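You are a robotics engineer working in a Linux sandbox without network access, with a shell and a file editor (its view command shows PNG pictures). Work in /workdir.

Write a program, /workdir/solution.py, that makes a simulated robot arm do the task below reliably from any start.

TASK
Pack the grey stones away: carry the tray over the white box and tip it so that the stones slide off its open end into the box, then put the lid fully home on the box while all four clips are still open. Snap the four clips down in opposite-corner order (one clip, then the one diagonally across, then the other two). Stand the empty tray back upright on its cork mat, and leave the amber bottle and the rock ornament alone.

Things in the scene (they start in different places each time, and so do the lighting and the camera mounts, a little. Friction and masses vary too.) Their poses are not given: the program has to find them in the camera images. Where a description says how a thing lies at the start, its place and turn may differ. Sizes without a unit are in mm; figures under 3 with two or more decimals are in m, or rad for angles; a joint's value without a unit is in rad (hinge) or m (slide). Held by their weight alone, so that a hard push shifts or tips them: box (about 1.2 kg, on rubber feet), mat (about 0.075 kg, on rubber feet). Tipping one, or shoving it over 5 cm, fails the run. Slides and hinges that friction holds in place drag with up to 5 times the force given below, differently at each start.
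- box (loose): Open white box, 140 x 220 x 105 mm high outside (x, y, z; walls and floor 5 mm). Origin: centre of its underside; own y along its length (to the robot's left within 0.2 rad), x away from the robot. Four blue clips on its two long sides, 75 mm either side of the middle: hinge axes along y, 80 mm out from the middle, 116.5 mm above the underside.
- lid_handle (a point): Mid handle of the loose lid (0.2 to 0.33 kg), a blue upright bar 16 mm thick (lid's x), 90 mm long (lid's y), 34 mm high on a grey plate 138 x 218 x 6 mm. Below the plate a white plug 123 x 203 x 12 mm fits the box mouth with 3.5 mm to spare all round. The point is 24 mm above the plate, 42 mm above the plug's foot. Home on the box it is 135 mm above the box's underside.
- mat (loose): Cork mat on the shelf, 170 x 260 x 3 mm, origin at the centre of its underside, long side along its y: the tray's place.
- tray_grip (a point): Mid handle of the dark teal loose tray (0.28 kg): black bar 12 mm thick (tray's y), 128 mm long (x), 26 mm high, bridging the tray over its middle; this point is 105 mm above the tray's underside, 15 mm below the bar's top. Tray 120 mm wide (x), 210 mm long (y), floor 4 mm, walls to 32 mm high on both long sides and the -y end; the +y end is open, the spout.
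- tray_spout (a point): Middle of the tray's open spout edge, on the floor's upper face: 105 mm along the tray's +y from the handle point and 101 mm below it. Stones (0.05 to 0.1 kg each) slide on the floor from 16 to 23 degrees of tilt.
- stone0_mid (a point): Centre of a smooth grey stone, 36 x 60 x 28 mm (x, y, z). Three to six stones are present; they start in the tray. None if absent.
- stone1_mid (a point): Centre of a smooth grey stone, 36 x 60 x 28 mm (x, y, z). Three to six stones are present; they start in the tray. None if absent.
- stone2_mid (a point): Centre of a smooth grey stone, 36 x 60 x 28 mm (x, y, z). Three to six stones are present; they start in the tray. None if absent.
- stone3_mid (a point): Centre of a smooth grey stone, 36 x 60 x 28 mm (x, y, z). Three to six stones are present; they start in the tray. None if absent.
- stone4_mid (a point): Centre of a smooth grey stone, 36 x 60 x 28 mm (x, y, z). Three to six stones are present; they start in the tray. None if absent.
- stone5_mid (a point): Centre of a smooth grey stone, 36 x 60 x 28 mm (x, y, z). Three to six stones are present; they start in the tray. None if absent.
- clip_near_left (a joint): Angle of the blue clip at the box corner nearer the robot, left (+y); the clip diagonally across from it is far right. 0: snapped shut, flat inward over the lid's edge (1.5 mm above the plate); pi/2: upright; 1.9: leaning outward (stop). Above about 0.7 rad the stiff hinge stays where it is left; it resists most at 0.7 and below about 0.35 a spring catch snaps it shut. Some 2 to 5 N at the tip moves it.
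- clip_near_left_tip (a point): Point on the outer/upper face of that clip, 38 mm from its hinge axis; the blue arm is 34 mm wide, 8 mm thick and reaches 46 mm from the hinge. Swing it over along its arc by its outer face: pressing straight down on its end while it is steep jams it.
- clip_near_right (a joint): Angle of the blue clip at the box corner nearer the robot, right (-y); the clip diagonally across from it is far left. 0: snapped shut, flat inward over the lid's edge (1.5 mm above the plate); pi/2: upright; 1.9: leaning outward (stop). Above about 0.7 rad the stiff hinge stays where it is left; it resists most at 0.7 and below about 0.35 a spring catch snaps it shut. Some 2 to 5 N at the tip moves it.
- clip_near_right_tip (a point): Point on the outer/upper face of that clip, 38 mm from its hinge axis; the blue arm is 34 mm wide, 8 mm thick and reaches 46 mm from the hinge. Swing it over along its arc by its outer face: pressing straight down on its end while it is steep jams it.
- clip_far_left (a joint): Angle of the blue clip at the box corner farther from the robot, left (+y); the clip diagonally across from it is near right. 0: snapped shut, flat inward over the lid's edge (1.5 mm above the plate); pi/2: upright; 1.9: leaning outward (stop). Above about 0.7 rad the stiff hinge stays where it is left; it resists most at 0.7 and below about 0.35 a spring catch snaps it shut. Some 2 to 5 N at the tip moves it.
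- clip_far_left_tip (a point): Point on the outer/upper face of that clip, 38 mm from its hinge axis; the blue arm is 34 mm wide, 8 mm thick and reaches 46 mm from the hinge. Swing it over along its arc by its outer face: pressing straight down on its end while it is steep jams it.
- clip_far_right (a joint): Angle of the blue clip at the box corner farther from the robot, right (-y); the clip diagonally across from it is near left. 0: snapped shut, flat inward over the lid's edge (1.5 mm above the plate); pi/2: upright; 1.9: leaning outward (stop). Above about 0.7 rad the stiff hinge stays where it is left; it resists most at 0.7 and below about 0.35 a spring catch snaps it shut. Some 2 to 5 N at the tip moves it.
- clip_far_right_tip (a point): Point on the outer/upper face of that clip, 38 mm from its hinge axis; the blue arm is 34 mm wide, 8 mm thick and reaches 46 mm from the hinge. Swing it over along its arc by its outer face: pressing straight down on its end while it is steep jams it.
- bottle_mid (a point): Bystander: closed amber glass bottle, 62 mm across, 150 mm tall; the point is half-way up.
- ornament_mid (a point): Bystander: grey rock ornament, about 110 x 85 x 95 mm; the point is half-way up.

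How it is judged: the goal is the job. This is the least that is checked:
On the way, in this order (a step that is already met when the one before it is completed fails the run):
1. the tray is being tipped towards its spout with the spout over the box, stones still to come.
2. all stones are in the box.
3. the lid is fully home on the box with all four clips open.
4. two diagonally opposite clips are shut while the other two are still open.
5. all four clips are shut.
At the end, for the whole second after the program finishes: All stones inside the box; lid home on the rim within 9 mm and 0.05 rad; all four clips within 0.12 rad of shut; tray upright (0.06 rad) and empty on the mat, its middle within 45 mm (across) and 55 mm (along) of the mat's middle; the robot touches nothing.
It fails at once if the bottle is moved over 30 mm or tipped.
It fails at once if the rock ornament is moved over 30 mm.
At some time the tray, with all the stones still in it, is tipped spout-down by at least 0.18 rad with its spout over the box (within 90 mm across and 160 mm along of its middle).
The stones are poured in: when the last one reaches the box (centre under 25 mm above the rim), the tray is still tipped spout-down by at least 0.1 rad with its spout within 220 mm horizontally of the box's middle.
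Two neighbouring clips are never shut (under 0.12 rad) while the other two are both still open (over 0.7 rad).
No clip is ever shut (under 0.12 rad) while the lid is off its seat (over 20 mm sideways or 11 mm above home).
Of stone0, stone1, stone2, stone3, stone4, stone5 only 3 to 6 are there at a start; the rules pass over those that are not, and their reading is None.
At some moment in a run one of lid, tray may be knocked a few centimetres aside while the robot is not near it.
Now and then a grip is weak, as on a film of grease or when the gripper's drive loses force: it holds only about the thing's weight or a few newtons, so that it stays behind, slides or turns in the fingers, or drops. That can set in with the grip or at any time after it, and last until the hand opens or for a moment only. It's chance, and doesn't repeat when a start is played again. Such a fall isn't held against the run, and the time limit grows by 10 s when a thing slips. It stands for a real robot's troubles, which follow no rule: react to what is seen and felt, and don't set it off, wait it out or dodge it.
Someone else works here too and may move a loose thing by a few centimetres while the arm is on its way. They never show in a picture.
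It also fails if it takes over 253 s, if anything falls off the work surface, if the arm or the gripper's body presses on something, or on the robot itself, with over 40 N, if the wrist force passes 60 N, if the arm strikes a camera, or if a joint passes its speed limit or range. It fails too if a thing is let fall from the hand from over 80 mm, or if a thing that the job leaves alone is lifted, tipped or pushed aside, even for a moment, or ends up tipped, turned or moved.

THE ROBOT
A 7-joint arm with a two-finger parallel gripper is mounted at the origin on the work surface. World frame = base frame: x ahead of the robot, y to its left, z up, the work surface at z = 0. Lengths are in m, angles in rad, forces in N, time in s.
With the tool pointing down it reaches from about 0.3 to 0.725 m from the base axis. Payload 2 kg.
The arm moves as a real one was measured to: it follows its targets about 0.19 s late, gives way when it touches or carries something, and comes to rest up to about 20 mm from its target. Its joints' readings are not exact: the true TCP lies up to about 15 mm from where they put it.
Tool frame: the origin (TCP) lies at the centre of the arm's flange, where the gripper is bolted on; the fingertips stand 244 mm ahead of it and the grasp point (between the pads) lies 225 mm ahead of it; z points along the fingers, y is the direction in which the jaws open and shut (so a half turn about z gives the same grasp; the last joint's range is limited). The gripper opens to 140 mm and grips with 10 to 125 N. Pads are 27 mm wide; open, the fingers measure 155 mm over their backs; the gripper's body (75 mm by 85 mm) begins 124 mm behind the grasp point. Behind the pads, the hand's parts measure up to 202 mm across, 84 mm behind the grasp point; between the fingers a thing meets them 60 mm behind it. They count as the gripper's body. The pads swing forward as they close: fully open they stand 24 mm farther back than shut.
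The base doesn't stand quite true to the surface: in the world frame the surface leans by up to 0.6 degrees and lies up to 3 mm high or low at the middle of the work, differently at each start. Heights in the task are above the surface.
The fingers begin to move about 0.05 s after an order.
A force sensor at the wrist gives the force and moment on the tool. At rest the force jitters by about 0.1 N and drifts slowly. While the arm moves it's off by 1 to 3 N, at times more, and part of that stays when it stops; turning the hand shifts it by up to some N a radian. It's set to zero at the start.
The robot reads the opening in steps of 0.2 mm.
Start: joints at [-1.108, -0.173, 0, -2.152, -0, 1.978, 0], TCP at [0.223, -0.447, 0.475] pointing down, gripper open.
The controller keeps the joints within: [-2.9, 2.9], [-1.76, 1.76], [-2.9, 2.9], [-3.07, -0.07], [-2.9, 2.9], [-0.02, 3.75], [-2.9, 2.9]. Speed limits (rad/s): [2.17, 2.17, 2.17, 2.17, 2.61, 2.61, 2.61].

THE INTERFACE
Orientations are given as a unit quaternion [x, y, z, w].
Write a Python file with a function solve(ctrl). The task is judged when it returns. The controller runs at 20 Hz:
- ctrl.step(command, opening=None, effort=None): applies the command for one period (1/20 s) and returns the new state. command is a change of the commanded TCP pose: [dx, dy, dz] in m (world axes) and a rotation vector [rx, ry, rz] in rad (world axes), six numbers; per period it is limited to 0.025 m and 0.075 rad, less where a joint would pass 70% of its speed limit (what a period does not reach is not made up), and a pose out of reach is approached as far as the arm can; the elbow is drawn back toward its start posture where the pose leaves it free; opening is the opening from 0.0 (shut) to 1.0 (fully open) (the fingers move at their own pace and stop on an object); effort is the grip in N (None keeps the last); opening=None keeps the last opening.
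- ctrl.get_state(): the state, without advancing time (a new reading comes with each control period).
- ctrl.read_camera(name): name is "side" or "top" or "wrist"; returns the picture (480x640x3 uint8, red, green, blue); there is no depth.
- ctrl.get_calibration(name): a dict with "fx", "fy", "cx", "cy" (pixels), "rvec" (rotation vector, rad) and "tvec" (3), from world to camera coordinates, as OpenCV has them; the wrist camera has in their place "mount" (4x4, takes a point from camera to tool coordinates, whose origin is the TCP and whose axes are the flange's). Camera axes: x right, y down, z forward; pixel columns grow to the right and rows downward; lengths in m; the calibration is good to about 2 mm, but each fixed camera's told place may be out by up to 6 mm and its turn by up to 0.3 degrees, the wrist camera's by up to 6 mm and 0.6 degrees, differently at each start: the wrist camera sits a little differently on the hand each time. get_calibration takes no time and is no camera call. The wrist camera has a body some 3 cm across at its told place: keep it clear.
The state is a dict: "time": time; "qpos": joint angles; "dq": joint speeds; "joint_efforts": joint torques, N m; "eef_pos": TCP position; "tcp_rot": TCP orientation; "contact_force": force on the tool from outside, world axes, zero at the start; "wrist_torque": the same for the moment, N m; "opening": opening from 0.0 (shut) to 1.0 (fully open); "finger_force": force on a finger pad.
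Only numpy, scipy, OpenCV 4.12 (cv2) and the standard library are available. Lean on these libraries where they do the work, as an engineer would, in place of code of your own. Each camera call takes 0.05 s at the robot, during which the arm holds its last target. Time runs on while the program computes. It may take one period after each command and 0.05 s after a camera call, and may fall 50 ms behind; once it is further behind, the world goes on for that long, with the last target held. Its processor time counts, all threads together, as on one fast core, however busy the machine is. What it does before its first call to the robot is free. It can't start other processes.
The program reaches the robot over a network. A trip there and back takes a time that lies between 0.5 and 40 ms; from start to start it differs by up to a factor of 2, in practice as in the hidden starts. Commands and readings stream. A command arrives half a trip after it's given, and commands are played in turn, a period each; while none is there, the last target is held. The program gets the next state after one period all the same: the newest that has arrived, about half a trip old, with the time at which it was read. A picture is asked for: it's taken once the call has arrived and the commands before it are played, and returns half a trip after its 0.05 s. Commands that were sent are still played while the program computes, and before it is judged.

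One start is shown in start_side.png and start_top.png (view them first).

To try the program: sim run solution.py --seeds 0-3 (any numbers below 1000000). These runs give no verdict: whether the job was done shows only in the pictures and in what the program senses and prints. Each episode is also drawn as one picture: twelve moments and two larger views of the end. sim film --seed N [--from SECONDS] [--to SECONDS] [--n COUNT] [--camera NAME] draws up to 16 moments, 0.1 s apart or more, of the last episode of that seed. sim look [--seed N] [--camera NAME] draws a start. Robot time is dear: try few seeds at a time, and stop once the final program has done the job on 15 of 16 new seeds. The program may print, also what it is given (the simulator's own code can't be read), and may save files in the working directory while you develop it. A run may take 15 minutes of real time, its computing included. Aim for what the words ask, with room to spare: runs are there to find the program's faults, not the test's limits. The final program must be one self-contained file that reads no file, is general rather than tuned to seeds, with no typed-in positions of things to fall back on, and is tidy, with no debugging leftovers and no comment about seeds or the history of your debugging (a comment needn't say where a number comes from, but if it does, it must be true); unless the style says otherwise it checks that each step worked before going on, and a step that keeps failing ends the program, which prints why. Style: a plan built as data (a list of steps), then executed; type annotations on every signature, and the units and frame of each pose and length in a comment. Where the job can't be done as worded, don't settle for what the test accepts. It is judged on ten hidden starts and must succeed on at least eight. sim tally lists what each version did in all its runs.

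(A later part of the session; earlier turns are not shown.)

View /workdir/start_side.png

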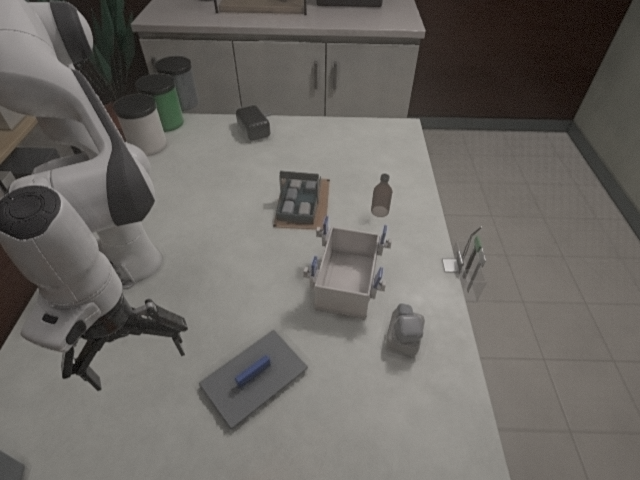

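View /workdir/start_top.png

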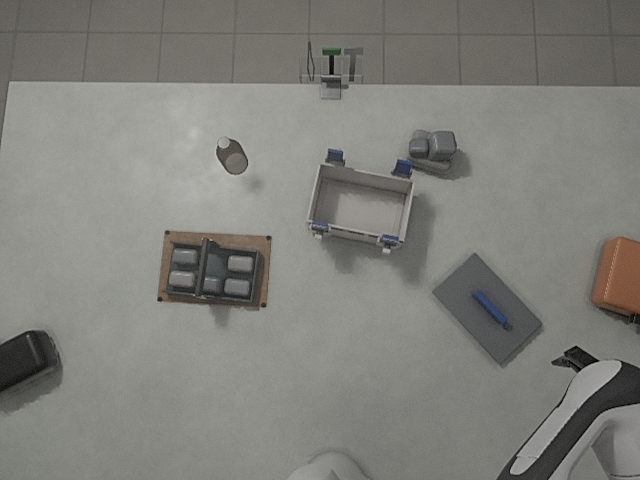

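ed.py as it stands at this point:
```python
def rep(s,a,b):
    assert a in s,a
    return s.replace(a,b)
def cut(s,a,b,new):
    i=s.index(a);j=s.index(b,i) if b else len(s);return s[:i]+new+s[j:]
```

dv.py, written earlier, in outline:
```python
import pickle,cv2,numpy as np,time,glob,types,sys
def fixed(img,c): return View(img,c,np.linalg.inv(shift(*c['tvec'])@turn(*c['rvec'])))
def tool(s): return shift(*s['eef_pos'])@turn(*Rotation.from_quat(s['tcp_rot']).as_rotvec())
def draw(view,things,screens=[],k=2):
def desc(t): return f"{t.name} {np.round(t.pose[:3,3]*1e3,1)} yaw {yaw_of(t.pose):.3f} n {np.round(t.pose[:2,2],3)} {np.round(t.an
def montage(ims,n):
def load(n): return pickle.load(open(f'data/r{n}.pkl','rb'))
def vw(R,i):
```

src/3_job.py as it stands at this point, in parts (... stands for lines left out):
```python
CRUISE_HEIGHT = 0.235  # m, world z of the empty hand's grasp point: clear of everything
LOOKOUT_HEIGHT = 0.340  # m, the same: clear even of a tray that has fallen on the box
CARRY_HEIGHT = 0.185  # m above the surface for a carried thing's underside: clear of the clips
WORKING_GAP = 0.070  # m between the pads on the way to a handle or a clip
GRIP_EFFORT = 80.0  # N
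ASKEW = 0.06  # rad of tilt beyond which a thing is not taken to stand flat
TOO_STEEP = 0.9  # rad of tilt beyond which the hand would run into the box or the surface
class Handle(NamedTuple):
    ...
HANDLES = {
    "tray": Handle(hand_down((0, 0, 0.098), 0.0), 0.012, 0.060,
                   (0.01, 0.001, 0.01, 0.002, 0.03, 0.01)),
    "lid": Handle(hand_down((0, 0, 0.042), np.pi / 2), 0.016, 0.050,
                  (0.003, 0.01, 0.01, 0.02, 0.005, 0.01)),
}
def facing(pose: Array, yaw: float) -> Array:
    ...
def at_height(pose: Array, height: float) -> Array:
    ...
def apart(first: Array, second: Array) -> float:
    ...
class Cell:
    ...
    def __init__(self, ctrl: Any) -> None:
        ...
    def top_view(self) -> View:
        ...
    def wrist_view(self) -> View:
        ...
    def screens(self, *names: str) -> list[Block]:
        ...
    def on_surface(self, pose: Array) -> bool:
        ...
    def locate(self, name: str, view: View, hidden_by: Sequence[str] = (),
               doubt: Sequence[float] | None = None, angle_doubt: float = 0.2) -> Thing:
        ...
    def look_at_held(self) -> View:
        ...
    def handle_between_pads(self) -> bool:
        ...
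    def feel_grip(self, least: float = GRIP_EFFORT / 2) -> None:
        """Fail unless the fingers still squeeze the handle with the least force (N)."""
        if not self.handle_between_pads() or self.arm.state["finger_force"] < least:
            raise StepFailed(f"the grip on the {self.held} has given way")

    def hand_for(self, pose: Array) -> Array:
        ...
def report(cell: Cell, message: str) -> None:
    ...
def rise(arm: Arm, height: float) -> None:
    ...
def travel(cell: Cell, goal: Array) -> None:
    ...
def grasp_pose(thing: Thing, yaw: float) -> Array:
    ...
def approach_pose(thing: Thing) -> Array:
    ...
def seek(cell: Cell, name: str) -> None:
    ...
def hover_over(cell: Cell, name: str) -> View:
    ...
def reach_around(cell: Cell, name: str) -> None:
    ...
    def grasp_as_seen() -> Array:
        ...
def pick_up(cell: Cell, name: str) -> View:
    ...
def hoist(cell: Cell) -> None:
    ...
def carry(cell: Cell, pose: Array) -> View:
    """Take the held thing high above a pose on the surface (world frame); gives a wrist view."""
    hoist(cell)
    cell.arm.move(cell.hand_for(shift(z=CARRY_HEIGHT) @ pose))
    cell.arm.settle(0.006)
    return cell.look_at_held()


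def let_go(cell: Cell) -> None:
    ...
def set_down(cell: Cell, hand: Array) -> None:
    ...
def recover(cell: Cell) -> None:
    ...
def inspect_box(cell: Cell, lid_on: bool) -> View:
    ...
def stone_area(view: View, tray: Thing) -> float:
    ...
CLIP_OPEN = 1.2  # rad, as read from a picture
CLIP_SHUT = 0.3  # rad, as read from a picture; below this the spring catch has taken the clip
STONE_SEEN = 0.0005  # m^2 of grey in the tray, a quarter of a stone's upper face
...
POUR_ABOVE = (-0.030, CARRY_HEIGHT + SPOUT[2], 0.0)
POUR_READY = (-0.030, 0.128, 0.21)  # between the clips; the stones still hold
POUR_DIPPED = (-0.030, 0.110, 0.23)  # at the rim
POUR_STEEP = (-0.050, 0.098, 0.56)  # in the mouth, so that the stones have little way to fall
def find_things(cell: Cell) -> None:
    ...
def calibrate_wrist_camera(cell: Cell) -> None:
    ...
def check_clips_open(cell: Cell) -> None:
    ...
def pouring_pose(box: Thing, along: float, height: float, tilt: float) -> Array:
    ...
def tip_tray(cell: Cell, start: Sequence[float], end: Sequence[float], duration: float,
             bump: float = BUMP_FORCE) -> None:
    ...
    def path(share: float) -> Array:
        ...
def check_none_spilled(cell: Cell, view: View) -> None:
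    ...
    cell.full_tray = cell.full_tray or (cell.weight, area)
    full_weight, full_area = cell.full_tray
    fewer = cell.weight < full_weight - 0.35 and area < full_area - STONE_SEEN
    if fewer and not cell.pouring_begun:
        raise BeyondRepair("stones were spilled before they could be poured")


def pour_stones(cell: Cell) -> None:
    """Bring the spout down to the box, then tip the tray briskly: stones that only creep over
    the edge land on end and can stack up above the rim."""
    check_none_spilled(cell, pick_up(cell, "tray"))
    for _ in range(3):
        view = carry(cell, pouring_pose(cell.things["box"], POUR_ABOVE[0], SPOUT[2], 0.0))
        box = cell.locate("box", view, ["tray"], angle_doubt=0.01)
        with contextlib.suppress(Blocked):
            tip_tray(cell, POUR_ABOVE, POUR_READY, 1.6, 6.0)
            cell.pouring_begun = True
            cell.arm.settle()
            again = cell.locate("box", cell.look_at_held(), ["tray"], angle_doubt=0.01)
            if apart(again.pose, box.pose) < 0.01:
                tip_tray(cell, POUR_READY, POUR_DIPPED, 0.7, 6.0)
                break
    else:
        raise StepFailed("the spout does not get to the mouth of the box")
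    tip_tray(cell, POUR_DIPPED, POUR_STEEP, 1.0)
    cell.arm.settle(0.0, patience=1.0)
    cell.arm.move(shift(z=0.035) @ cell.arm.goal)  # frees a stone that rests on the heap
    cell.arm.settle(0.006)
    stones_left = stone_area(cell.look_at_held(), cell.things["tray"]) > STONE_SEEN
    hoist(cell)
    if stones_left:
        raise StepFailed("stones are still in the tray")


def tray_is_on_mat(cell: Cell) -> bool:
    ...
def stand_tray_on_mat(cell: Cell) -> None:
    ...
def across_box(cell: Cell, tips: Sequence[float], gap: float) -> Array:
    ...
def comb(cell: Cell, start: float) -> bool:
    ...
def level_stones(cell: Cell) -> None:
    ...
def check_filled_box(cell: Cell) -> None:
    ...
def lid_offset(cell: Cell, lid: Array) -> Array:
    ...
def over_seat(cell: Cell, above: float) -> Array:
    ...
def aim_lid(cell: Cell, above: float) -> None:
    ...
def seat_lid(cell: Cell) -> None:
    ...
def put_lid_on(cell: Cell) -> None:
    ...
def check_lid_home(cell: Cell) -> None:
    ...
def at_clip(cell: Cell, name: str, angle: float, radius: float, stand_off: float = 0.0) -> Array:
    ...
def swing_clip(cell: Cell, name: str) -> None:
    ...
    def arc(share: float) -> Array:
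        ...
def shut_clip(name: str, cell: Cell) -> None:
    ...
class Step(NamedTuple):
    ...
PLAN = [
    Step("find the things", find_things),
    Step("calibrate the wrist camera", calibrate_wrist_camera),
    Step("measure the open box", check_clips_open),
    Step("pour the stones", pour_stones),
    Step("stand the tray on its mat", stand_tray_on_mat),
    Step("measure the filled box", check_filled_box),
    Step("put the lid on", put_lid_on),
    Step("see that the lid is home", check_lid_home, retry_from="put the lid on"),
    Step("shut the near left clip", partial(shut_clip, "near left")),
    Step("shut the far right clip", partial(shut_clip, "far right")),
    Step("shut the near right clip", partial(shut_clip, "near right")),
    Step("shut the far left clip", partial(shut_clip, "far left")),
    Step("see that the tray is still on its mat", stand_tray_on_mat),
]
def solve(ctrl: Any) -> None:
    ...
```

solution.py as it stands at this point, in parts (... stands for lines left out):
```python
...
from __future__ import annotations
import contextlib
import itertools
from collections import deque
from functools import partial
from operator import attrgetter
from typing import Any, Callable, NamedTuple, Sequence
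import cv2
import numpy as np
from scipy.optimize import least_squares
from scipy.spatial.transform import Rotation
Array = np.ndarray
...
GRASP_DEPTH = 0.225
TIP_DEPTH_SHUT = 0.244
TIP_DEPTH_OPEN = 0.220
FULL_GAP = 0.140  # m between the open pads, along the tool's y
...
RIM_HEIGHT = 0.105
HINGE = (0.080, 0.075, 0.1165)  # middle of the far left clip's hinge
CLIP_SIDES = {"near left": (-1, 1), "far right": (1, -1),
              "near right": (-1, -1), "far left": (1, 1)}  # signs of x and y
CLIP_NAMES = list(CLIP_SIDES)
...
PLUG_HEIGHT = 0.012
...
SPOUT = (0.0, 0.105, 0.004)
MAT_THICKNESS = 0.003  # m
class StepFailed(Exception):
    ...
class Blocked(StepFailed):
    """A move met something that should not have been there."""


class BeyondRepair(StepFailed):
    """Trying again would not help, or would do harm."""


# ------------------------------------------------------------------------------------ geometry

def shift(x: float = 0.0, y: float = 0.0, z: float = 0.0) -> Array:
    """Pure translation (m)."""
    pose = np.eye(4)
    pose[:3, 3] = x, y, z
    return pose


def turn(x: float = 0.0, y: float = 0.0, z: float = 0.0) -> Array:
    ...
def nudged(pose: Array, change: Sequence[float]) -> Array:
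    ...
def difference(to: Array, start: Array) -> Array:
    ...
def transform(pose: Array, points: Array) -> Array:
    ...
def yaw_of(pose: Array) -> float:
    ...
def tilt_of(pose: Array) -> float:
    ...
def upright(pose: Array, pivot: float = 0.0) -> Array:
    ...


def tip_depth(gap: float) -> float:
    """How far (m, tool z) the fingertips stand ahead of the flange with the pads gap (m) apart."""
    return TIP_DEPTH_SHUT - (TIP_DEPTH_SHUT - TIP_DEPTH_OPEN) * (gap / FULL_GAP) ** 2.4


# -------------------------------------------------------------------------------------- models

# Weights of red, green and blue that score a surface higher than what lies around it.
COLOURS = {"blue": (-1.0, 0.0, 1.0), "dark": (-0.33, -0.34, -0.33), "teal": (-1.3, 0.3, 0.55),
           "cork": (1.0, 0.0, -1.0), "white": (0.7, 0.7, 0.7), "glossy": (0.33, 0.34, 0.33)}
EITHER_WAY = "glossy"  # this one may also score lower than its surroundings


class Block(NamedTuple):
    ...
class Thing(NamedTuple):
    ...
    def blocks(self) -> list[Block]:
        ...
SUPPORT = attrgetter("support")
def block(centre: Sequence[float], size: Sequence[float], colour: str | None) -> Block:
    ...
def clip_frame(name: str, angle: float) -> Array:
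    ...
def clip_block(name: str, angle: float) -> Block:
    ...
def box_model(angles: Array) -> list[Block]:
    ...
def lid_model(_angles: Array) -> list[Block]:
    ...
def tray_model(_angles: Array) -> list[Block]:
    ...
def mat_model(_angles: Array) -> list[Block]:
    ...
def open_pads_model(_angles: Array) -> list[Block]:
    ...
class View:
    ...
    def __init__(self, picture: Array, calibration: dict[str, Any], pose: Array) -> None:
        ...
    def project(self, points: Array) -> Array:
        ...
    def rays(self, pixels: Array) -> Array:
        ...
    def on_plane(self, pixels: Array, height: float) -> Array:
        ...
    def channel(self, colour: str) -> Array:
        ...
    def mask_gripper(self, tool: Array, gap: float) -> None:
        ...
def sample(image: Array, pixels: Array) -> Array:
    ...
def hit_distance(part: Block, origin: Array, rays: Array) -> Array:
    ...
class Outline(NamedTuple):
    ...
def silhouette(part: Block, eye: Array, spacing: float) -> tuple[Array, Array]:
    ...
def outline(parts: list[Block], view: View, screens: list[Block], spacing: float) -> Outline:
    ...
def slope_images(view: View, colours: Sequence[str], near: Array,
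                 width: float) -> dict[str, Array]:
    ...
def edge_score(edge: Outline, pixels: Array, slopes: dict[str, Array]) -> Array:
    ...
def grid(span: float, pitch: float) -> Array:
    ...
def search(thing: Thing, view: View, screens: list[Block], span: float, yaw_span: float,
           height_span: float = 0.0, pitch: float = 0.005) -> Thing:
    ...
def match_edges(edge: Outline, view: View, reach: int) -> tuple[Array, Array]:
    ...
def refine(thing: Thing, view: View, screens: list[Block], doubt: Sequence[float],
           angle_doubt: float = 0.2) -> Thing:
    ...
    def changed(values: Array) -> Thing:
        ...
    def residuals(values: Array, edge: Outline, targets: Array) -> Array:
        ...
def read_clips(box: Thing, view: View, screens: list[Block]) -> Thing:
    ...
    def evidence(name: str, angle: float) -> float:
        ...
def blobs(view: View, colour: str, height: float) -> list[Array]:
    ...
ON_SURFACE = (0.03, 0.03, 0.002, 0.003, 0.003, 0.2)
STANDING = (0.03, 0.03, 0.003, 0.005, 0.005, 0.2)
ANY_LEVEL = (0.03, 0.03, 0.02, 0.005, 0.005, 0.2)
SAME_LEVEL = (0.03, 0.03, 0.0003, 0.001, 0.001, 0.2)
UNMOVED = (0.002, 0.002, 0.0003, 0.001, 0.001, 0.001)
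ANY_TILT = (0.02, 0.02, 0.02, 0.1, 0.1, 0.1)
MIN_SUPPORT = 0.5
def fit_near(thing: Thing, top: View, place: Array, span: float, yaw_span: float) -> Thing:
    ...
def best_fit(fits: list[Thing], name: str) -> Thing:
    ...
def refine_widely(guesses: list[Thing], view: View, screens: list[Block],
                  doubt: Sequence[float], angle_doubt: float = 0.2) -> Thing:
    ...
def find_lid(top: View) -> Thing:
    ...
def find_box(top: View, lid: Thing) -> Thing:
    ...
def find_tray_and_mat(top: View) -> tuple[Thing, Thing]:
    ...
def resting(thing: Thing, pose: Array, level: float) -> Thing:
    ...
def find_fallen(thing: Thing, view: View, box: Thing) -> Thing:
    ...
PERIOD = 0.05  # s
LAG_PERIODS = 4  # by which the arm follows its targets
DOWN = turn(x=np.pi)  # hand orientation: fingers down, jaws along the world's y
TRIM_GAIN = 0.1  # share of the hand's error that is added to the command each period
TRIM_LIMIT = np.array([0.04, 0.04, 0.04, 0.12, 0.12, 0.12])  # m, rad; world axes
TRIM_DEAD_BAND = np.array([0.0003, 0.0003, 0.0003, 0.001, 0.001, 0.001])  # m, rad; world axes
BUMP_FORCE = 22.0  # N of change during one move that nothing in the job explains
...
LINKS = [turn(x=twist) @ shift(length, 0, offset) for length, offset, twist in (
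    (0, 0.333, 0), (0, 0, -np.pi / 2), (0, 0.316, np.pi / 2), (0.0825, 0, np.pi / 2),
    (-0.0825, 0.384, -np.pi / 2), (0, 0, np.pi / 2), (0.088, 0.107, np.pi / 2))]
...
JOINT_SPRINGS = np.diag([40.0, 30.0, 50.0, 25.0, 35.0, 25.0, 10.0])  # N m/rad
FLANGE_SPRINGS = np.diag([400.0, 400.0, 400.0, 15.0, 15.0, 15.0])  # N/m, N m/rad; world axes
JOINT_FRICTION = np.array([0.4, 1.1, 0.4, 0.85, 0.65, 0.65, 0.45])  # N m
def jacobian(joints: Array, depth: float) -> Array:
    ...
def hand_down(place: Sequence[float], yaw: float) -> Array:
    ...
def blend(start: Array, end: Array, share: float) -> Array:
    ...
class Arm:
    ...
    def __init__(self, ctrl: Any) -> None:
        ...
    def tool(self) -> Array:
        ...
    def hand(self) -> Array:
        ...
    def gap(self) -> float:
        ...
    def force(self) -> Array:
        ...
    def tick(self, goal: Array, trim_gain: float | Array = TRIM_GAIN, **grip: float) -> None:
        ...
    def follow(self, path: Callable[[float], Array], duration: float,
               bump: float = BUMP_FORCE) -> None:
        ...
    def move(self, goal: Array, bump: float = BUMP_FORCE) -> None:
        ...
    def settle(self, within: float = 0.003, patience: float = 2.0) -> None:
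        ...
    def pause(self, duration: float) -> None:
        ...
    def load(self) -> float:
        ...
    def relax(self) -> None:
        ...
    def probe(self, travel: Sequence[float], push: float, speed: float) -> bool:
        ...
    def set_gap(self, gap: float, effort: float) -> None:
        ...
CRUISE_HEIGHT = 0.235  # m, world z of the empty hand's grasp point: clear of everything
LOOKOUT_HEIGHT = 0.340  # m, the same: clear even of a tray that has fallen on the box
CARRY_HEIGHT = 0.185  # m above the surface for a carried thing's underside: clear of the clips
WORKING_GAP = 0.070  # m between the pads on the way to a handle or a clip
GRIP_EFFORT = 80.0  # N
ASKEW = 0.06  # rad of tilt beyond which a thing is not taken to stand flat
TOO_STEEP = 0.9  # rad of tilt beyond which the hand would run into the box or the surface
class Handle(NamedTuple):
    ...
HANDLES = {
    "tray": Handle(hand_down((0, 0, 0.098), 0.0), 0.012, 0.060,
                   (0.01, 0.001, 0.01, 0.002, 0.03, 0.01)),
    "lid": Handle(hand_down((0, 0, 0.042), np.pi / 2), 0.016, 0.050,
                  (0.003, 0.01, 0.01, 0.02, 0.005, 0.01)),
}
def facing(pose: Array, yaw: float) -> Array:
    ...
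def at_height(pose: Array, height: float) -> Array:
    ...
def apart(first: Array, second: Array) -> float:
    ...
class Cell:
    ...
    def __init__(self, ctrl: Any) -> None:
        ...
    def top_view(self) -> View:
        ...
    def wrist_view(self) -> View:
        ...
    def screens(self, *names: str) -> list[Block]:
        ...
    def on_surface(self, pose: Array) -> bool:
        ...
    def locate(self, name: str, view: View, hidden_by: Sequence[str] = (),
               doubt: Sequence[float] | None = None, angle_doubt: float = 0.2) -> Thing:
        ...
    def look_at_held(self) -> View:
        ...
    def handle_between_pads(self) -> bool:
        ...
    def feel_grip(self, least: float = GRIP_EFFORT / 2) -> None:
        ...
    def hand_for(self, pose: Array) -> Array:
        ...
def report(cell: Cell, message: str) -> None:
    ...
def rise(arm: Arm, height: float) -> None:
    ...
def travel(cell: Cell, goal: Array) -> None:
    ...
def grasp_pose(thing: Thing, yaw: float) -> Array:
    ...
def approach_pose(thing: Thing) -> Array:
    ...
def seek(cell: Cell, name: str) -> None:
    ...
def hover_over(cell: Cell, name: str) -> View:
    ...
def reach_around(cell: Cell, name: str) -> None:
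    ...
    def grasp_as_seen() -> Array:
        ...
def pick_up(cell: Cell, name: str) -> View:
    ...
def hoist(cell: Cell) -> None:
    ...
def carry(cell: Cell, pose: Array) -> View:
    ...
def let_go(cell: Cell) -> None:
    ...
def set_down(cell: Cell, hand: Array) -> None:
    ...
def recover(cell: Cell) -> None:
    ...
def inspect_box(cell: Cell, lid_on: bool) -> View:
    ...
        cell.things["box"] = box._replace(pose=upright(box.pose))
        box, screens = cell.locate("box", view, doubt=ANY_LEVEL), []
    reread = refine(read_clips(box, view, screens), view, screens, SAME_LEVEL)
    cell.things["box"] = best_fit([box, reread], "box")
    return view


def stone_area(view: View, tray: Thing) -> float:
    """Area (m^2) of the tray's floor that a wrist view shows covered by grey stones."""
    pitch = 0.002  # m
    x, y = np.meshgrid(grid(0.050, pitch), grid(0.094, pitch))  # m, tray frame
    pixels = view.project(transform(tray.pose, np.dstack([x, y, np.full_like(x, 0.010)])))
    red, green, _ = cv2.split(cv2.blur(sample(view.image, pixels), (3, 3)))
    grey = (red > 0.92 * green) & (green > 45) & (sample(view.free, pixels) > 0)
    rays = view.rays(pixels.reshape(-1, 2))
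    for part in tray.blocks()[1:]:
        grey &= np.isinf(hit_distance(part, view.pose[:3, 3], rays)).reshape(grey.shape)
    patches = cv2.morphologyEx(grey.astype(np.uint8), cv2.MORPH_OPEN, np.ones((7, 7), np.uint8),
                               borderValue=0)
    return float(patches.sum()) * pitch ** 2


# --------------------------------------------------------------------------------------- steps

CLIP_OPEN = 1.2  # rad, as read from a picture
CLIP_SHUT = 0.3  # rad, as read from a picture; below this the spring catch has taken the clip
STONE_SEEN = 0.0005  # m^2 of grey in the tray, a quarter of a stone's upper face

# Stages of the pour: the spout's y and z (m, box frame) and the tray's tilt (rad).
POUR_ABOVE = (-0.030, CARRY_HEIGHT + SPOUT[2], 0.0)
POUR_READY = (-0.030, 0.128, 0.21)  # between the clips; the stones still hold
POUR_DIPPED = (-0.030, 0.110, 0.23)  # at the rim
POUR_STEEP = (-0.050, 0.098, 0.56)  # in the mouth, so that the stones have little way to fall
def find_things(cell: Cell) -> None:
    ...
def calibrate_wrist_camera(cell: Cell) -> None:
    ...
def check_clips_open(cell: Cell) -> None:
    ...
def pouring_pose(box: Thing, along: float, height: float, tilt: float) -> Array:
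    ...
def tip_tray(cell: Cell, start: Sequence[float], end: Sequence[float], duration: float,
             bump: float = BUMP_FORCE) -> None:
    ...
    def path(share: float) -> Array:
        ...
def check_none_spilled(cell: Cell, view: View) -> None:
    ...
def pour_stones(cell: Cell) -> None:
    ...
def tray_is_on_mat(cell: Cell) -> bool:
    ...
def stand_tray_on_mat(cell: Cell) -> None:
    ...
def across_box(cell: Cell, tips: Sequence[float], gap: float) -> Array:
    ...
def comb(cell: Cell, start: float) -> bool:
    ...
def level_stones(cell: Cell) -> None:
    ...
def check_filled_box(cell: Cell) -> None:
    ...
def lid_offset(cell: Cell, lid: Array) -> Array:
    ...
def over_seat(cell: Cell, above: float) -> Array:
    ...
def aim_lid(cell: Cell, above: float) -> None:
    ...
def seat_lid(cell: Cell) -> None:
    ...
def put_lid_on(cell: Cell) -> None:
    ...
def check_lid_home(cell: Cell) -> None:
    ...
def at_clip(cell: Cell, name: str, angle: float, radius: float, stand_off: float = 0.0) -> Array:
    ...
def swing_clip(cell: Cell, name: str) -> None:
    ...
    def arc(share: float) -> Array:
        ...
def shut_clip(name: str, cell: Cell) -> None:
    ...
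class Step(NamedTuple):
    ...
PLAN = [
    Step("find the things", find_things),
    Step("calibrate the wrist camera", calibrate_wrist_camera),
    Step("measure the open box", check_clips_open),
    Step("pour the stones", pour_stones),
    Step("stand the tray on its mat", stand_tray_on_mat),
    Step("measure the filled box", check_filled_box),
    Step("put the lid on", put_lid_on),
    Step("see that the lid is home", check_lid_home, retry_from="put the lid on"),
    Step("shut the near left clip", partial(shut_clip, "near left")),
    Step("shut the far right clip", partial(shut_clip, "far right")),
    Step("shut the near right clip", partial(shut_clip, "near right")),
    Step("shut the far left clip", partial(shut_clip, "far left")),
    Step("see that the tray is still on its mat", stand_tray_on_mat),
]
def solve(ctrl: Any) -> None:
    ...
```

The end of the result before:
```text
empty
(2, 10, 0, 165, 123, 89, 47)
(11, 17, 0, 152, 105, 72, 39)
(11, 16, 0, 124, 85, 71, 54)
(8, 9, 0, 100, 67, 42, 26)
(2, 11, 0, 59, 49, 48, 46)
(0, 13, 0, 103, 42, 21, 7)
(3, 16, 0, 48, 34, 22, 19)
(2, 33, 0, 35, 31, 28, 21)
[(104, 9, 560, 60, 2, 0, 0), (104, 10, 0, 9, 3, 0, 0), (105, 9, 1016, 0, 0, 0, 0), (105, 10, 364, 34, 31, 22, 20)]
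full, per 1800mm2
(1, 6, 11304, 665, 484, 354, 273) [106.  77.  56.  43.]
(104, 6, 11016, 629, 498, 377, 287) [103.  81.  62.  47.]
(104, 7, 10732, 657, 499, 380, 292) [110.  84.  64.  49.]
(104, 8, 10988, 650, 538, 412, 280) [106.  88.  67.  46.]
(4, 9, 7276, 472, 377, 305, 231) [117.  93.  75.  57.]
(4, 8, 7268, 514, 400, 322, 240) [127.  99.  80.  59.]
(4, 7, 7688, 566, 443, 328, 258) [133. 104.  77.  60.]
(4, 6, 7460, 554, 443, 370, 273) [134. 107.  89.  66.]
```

```bash
cd /workdir && python3 - <<'P'
from ed import *
p='src/3_job.py';s=open(p).read()
s=cut(s,"def stone_area(","\n\n# ------------------------------------------------------------------------------------"[:20],'''def stone_area(view: View, tray: Thing) -> float:
    """Area (m^2) of the tray's floor that a wrist view shows covered by grey stones. Glare on the
    teal floor is grey too, but has no sharp outline."""
    pitch = 0.002  # m
    x, y = np.meshgrid(grid(0.050, pitch), grid(0.094, pitch))  # m, tray frame
    pixels = view.project(transform(tray.pose, np.dstack([x, y, np.full_like(x, 0.010)])))
    seen, rays = sample(view.free, pixels), view.rays(pixels.reshape(-1, 2))
    for part in tray.blocks()[1:]:
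        seen &= np.isinf(hit_distance(part, view.pose[:3, 3], rays)).reshape(seen.shape)
    red, green, _ = cv2.split(cv2.blur(sample(view.image, pixels), (3, 3)))
    greyness = red / np.maximum(green, 1.0)
    small, large = np.ones((3, 3), np.uint8), np.ones((7, 7), np.uint8)
    grey = cv2.morphologyEx(seen & (greyness > 0.92) & (green > 45), cv2.MORPH_OPEN, large,
                            borderValue=0)
    border = cv2.erode(seen, large, borderValue=0) > cv2.erode(grey, small)
    sharp = border & (cv2.morphologyEx(greyness, cv2.MORPH_GRADIENT, small) > 0.035)
    count, labels = cv2.connectedComponents(grey)
    patches = [labels == label for label in range(1, count)]
    stones = [patch for patch in patches if sharp[patch].sum() > 0.4 * border[patch].sum()]
    return float(np.sum(stones)) * pitch ** 2
''')
open(p,'w').write(s)
P
cat > a22.py <<'P'
from dv import *
import re
src=open('src/3_job.py').read();f=src[src.index('def stone_area'):src.index('\n\n# ---',src.index('def stone_area'))]
old=open('solution.py').read();o=old[old.index('def stone_area'):old.index('\n\n# ---',old.index('def stone_area'))];exec(o.replace('def stone_area','def old_area'))
exec(f.replace('def stone_area(view: View, tray: Thing)','def dbg(view,tray,thr)').replace('0.92','thr').replace('return float(np.sum(stones)) * pitch ** 2','return [(int(p.sum()*4),round(sharp[p].sum()/max(1,border[p].sum()),2)) for p in patches]'))
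D=pickle.load(open('held.pkl','rb'));A=[];B=[];r=[]
for n,i,s,pose in D:
    v=View(s['img'],s['cal'],s['pose']);v.mask_gripper(tool(s['state']),s['state']['opening']*.14)
    t=Thing('tray',tray_model,pose);a=old_area(v,t)
    if a>.002: A+=[(float(k),ar,n,i) for ar,k in dbg(v,t,.92)];r.append(stone_area(v,t)/a)
    else:
        assert stone_area(v,t)==0
        for thr in (.92,.9,.88,.86): B+=[(float(k),ar,n,i,thr) for ar,k in dbg(v,t,thr) if ar>500]
print(len(A),sorted(A)[:10]);print(len(B),sorted(B)[-8:]);print(np.round(sorted(r)[:8],2))
P
python3 a22.py
```

```text
239 [(0.0, 1664, 6, 8), (0.07, 1632, 6, 7), (0.12, 556, 4, 9), (0.16, 364, 6, 7), (0.33, 596, 4, 8), (0.35, 468, 104, 6), (0.38, 280, 2, 9), (0.43, 464, 12, 6), (0.43, 464, 13, 6), (0.44, 944, 4, 9)]
42 [(0.0, 5416, 105, 9, 0.86), (0.01, 3740, 9, 9, 0.86), (0.04, 4368, 2, 10, 0.86), (0.07, 1716, 1, 21, 0.86), (0.12, 1268, 2, 10, 0.9), (0.12, 2980, 2, 10, 0.88), (0.15, 1256, 1, 21, 0.88), (0.65, 560, 1, 21, 0.9)]
[0.79 0.83 0.92 0.92 0.96 0.96 1.   1.  ]
```

```bash
cd /workdir && sed -i 's/(green > 45)/(green > 25)/; s/> 0.4 \* border/> 0.3 * border/' src/3_job.py && python3 a22.py
```

```text
208 [(0.5, 1276, 4, 9), (0.52, 984, 4, 8), (0.56, 1060, 4, 6), (0.65, 368, 2, 9), (0.67, 1836, 1, 11), (0.68, 1284, 4, 8), (0.69, 1428, 4, 6), (0.71, 196, 1, 12), (0.71, 3040, 4, 9), (0.75, 280, 11, 6)]
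45 [(0.03, 912, 9, 15, 0.86), (0.04, 4368, 2, 10, 0.86), (0.05, 3964, 9, 9, 0.86), (0.1, 1416, 1, 21, 0.88), (0.11, 504, 9, 15, 0.88), (0.12, 1268, 2, 10, 0.9), (0.12, 2980, 2, 10, 0.88), (0.65, 560, 1, 21, 0.9)]
[1.   1.   1.   1.   1.   1.01 1.01 1.01]
```

```bash
cd /workdir && python3 - <<'P'
from ed import *
p='src/3_job.py';s=open(p).read()
s=rep(s,"""    cell.arm.settle(0.006)
    stones_left = stone_area(cell.look_at_held(), cell.things["tray"]) > STONE_SEEN
    hoist(cell)
    if stones_left:
""","""    seen_while_tipped = stones_in_tray(cell)
    hoist(cell)
    if seen_while_tipped and stones_in_tray(cell):
""")
s=rep(s,"""def pour_stones(""",'''def stones_in_tray(cell: Cell) -> bool:
    """Hold still and look whether there is a stone in the held tray."""
    cell.arm.settle(0.006)
    view = cell.look_at_held()
    return stone_area(view, cell.things["tray"]) > STONE_SEEN


def pour_stones(''')
s=rep(s,"""        if not self.handle_between_pads() or self.arm.state["finger_force"] < least:
            raise StepFailed(f"the grip on the {self.held} has given way")
""","""        squeeze = self.arm.state["finger_force"]
        if not self.handle_between_pads() or squeeze < least:
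            raise StepFailed(f"the grip on the {self.held} has given way "
                             f"({squeeze:.0f} N, pads {1000 * self.arm.gap():.0f} mm apart)")
""")
open(p,'w').write(s)
P
python3 - <<'P'
from dv import *
for n in [1,6,7,8,9,10,104,105]:
    L=load(n)['log'];f=np.array([l[0]['finger_force'] for l in L]);g=np.array([l[0]['opening']*140 for l in L])
    for i in np.where((g[1:]<20)&(g[:-1]>=20))[0]:
        j=i+1+np.argmax(np.r_[g[i+1:]>=20,True])
        if j-i>40: print(n,np.round(g[i:i+7],1),np.round(f[i:i+9]),'min',f[i+9:j-6].min().round())
P
sim film --seed 100 --from 16.5 --to 21 --n 12 --camera wrist;sim film --seed 105 --from 79.5 --to 84 --n 12 --camera wrist;sim film --seed 103 --from 50.5 --to 54 --n 12 --camera wrist
```

```text
1 [24.9 12.3  9.8  9.8  9.8  9.8  9.8] [ 0.  3. 79. 79. 79. 79. 79. 79. 79.] min 0.0
1 [24.9 12.3  9.8  9.8  9.8  9.8  9.8] [ 0.  3. 78. 78. 78. 78. 78. 78. 78.] min 78.0
1 [24.9 12.3 10.  10.  10.  10.  10. ] [ 0.  1. 78. 78. 78. 78. 78. 78. 78.] min 78.0
1 [24.9 13.5 13.  13.  13.  13.  13. ] [ 0. 63. 81. 81. 81. 81. 81. 81. 81.] min 0.0
1 [24.9 13.7 13.  13.  13.  13.  13. ] [ 0. 64. 81. 81. 81. 81. 81. 81. 81.] min 81.0
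6 [24.9 12.3 10.  10.  10.  10.  10. ] [ 0.  1. 79. 79. 79. 79. 79. 79. 79.] min 78.0
6 [24.9 13.7 13.  13.  13.  13.  13. ] [ 0. 64. 81. 81. 81. 81. 81. 81. 81.] min 81.0
7 [24.9 12.3  9.8  9.8  9.8  9.8  9.8] [ 0.  1. 79. 79. 79. 79. 79. 79. 79.] min 78.0
7 [24.9 13.5 13.  13.  13.  13.  13. ] [ 0. 63. 81. 81. 81. 81. 81. 81. 81.] min 81.0
8 [24.9 12.3 10.  10.  10.  10.  10. ] [ 0.  3. 78. 79. 79. 79. 79. 79. 79.] min 78.0
8 [24.9 12.3  9.8  9.8  9.8  9.8  9.8] [ 0.  4. 78. 78. 78. 78. 78. 78. 78.] min 78.0
8 [24.9 13.5 12.8 12.8 12.8 12.8 12.8] [ 0. 60. 80. 81. 81. 81. 81. 81. 81.] min 80.0
9 [24.9 12.3  9.8  9.8  9.8  9.8  9.8] [ 0.  0. 78. 79. 79. 79. 79. 79. 79.] min 78.0
9 [24.9 12.3  9.6  9.6  9.6  9.6  9.6] [ 0.  1. 78. 78. 78. 78. 78. 78. 78.] min 78.0
9 [24.9 13.5 12.8 12.8 12.8 12.8 12.8] [ 0. 60. 80. 81. 81. 81. 81. 81. 81.] min 80.0
10 [24.9 12.3  9.8  9.8  9.8  9.8  9.8] [ 0.  2. 79. 79. 79. 79. 79. 79. 79.] min 78.0
10 [24.9 13.5 12.5 12.5 12.8 12.8 12.8] [ 0. 58. 80. 81. 81. 81. 81. 81. 81.] min 80.0
104 [22.6 10.7  9.6  9.6  9.6  9.6  9.6] [ 0. 39. 79. 79. 79. 79. 79. 79. 79.] min 78.0
105 [24.9 12.3  9.6  9.6  9.6  9.6  9.6] [ 0.  3. 79. 79. 79. 79. 79. 79. 79.] min 78.0
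picture: /workdir/pics/part_6_100.png
picture: /workdir/pics/part_7_105.png
picture: /workdir/pics/part_8_103.png
```

```bash
cd /workdir && cat src/*.py > solution.py; awk 'length>100{print FILENAME": "FNR}' solution.py; cat > fin.py <<'P'
import cv2,glob,sys,os,numpy as np
ims=[]
for n in sys.argv[1:]:
    im=cv2.imread(max(glob.glob(f'pics/film_*_{n}.png'),key=os.path.getmtime))[675:].copy();cv2.putText(im,n,(8,44),0,.8,(0,255,255),2);ims.append(im)
cv2.imwrite('m.png',np.vstack(ims))
P
python3 fin.py 106 107; cp m.png m0.png
sim run solution.py --seeds 108-111 | grep -v "done: \(find\|calib\|measure\|see that the lid\)"; python3 fin.py 108 109 110 111
```

View /workdir/m0.png

View /workdir/m.png

```text
seed 108: ran (122.13 s, 8.43 s of it while the program computed)
  peaks (forces smoothed over 0.04 s; joint_speed as a share of its limit): {'wrist_N': 9.16, 'joint_speed': 0.54}; upsets: ['box was moved 27 mm at 6.4 s', 'lid knocked at 48.6 s']
  printed:
     17.7 s  failed to pour the stones: the grip on the tray has given way (23 N, pads 11 mm apart)
     42.0 s  done: pour the stones
     51.2 s  done: stand the tray on its mat
     76.9 s  done: put the lid on
     87.0 s  done: shut the near left clip
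     97.0 s  done: shut the far right clip
    106.5 s  done: shut the near right clip
    116.6 s  done: shut the far left clip
    120.6 s  done: see that the tray is still on its mat
    120.6 s  all steps are done
seed 109: ran (110.43 s, 8.52 s of it while the program computed)
  peaks (forces smoothed over 0.04 s; joint_speed as a share of its limit): {'wrist_N': 9.4, 'joint_speed': 0.53}
  printed:
     32.2 s  done: pour the stones
     41.6 s  done: stand the tray on its mat
     66.4 s  done: put the lid on
     76.8 s  done: shut the near left clip
     86.6 s  done: shut the far right clip
     96.2 s  done: shut the near right clip
    105.1 s  done: shut the far left clip
    108.9 s  done: see that the tray is still on its mat
    108.9 s  all steps are done
seed 110: ran (136.36 s, 8.02 s of it while the program computed)
  peaks (forces smoothed over 0.04 s; joint_speed as a share of its limit): {'wrist_N': 10.38, 'joint_speed': 0.39}; upsets: ['tray knocked at 44.0 s']
  printed:
     34.6 s  done: pour the stones
     62.7 s  done: stand the tray on its mat
     91.3 s  done: put the lid on
    102.3 s  done: shut the near left clip
    111.1 s  done: shut the far right clip
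    120.0 s  done: shut the near right clip
    130.1 s  done: shut the far left clip
    134.8 s  done: see that the tray is still on its mat
    134.8 s  all steps are done
seed 111: ran (114.4 s, 8.72 s of it while the program computed)
  peaks (forces smoothed over 0.04 s; joint_speed as a share of its limit): {'wrist_N': 9.24, 'joint_speed': 0.52}; upsets: ['lid knocked at 11.6 s']
  printed:
     32.5 s  done: pour the stones
     42.5 s  done: stand the tray on its mat
     69.8 s  done: put the lid on
     80.3 s  done: shut the near left clip
     90.1 s  done: shut the far right clip
    100.0 s  done: shut the near right clip
    109.3 s  done: shut the far left clip
    112.9 s  done: see that the tray is still on its mat
    112.9 s  all steps are done
seed 108 drawn, picture: /workdir/pics/film_49_108.png
seed 109 drawn, picture: /workdir/pics/film_49_109.png
seed 110 drawn, picture: /workdir/pics/film_49_110.png
seed 111 drawn, picture: /workdir/pics/film_49_111.png
4 run
```

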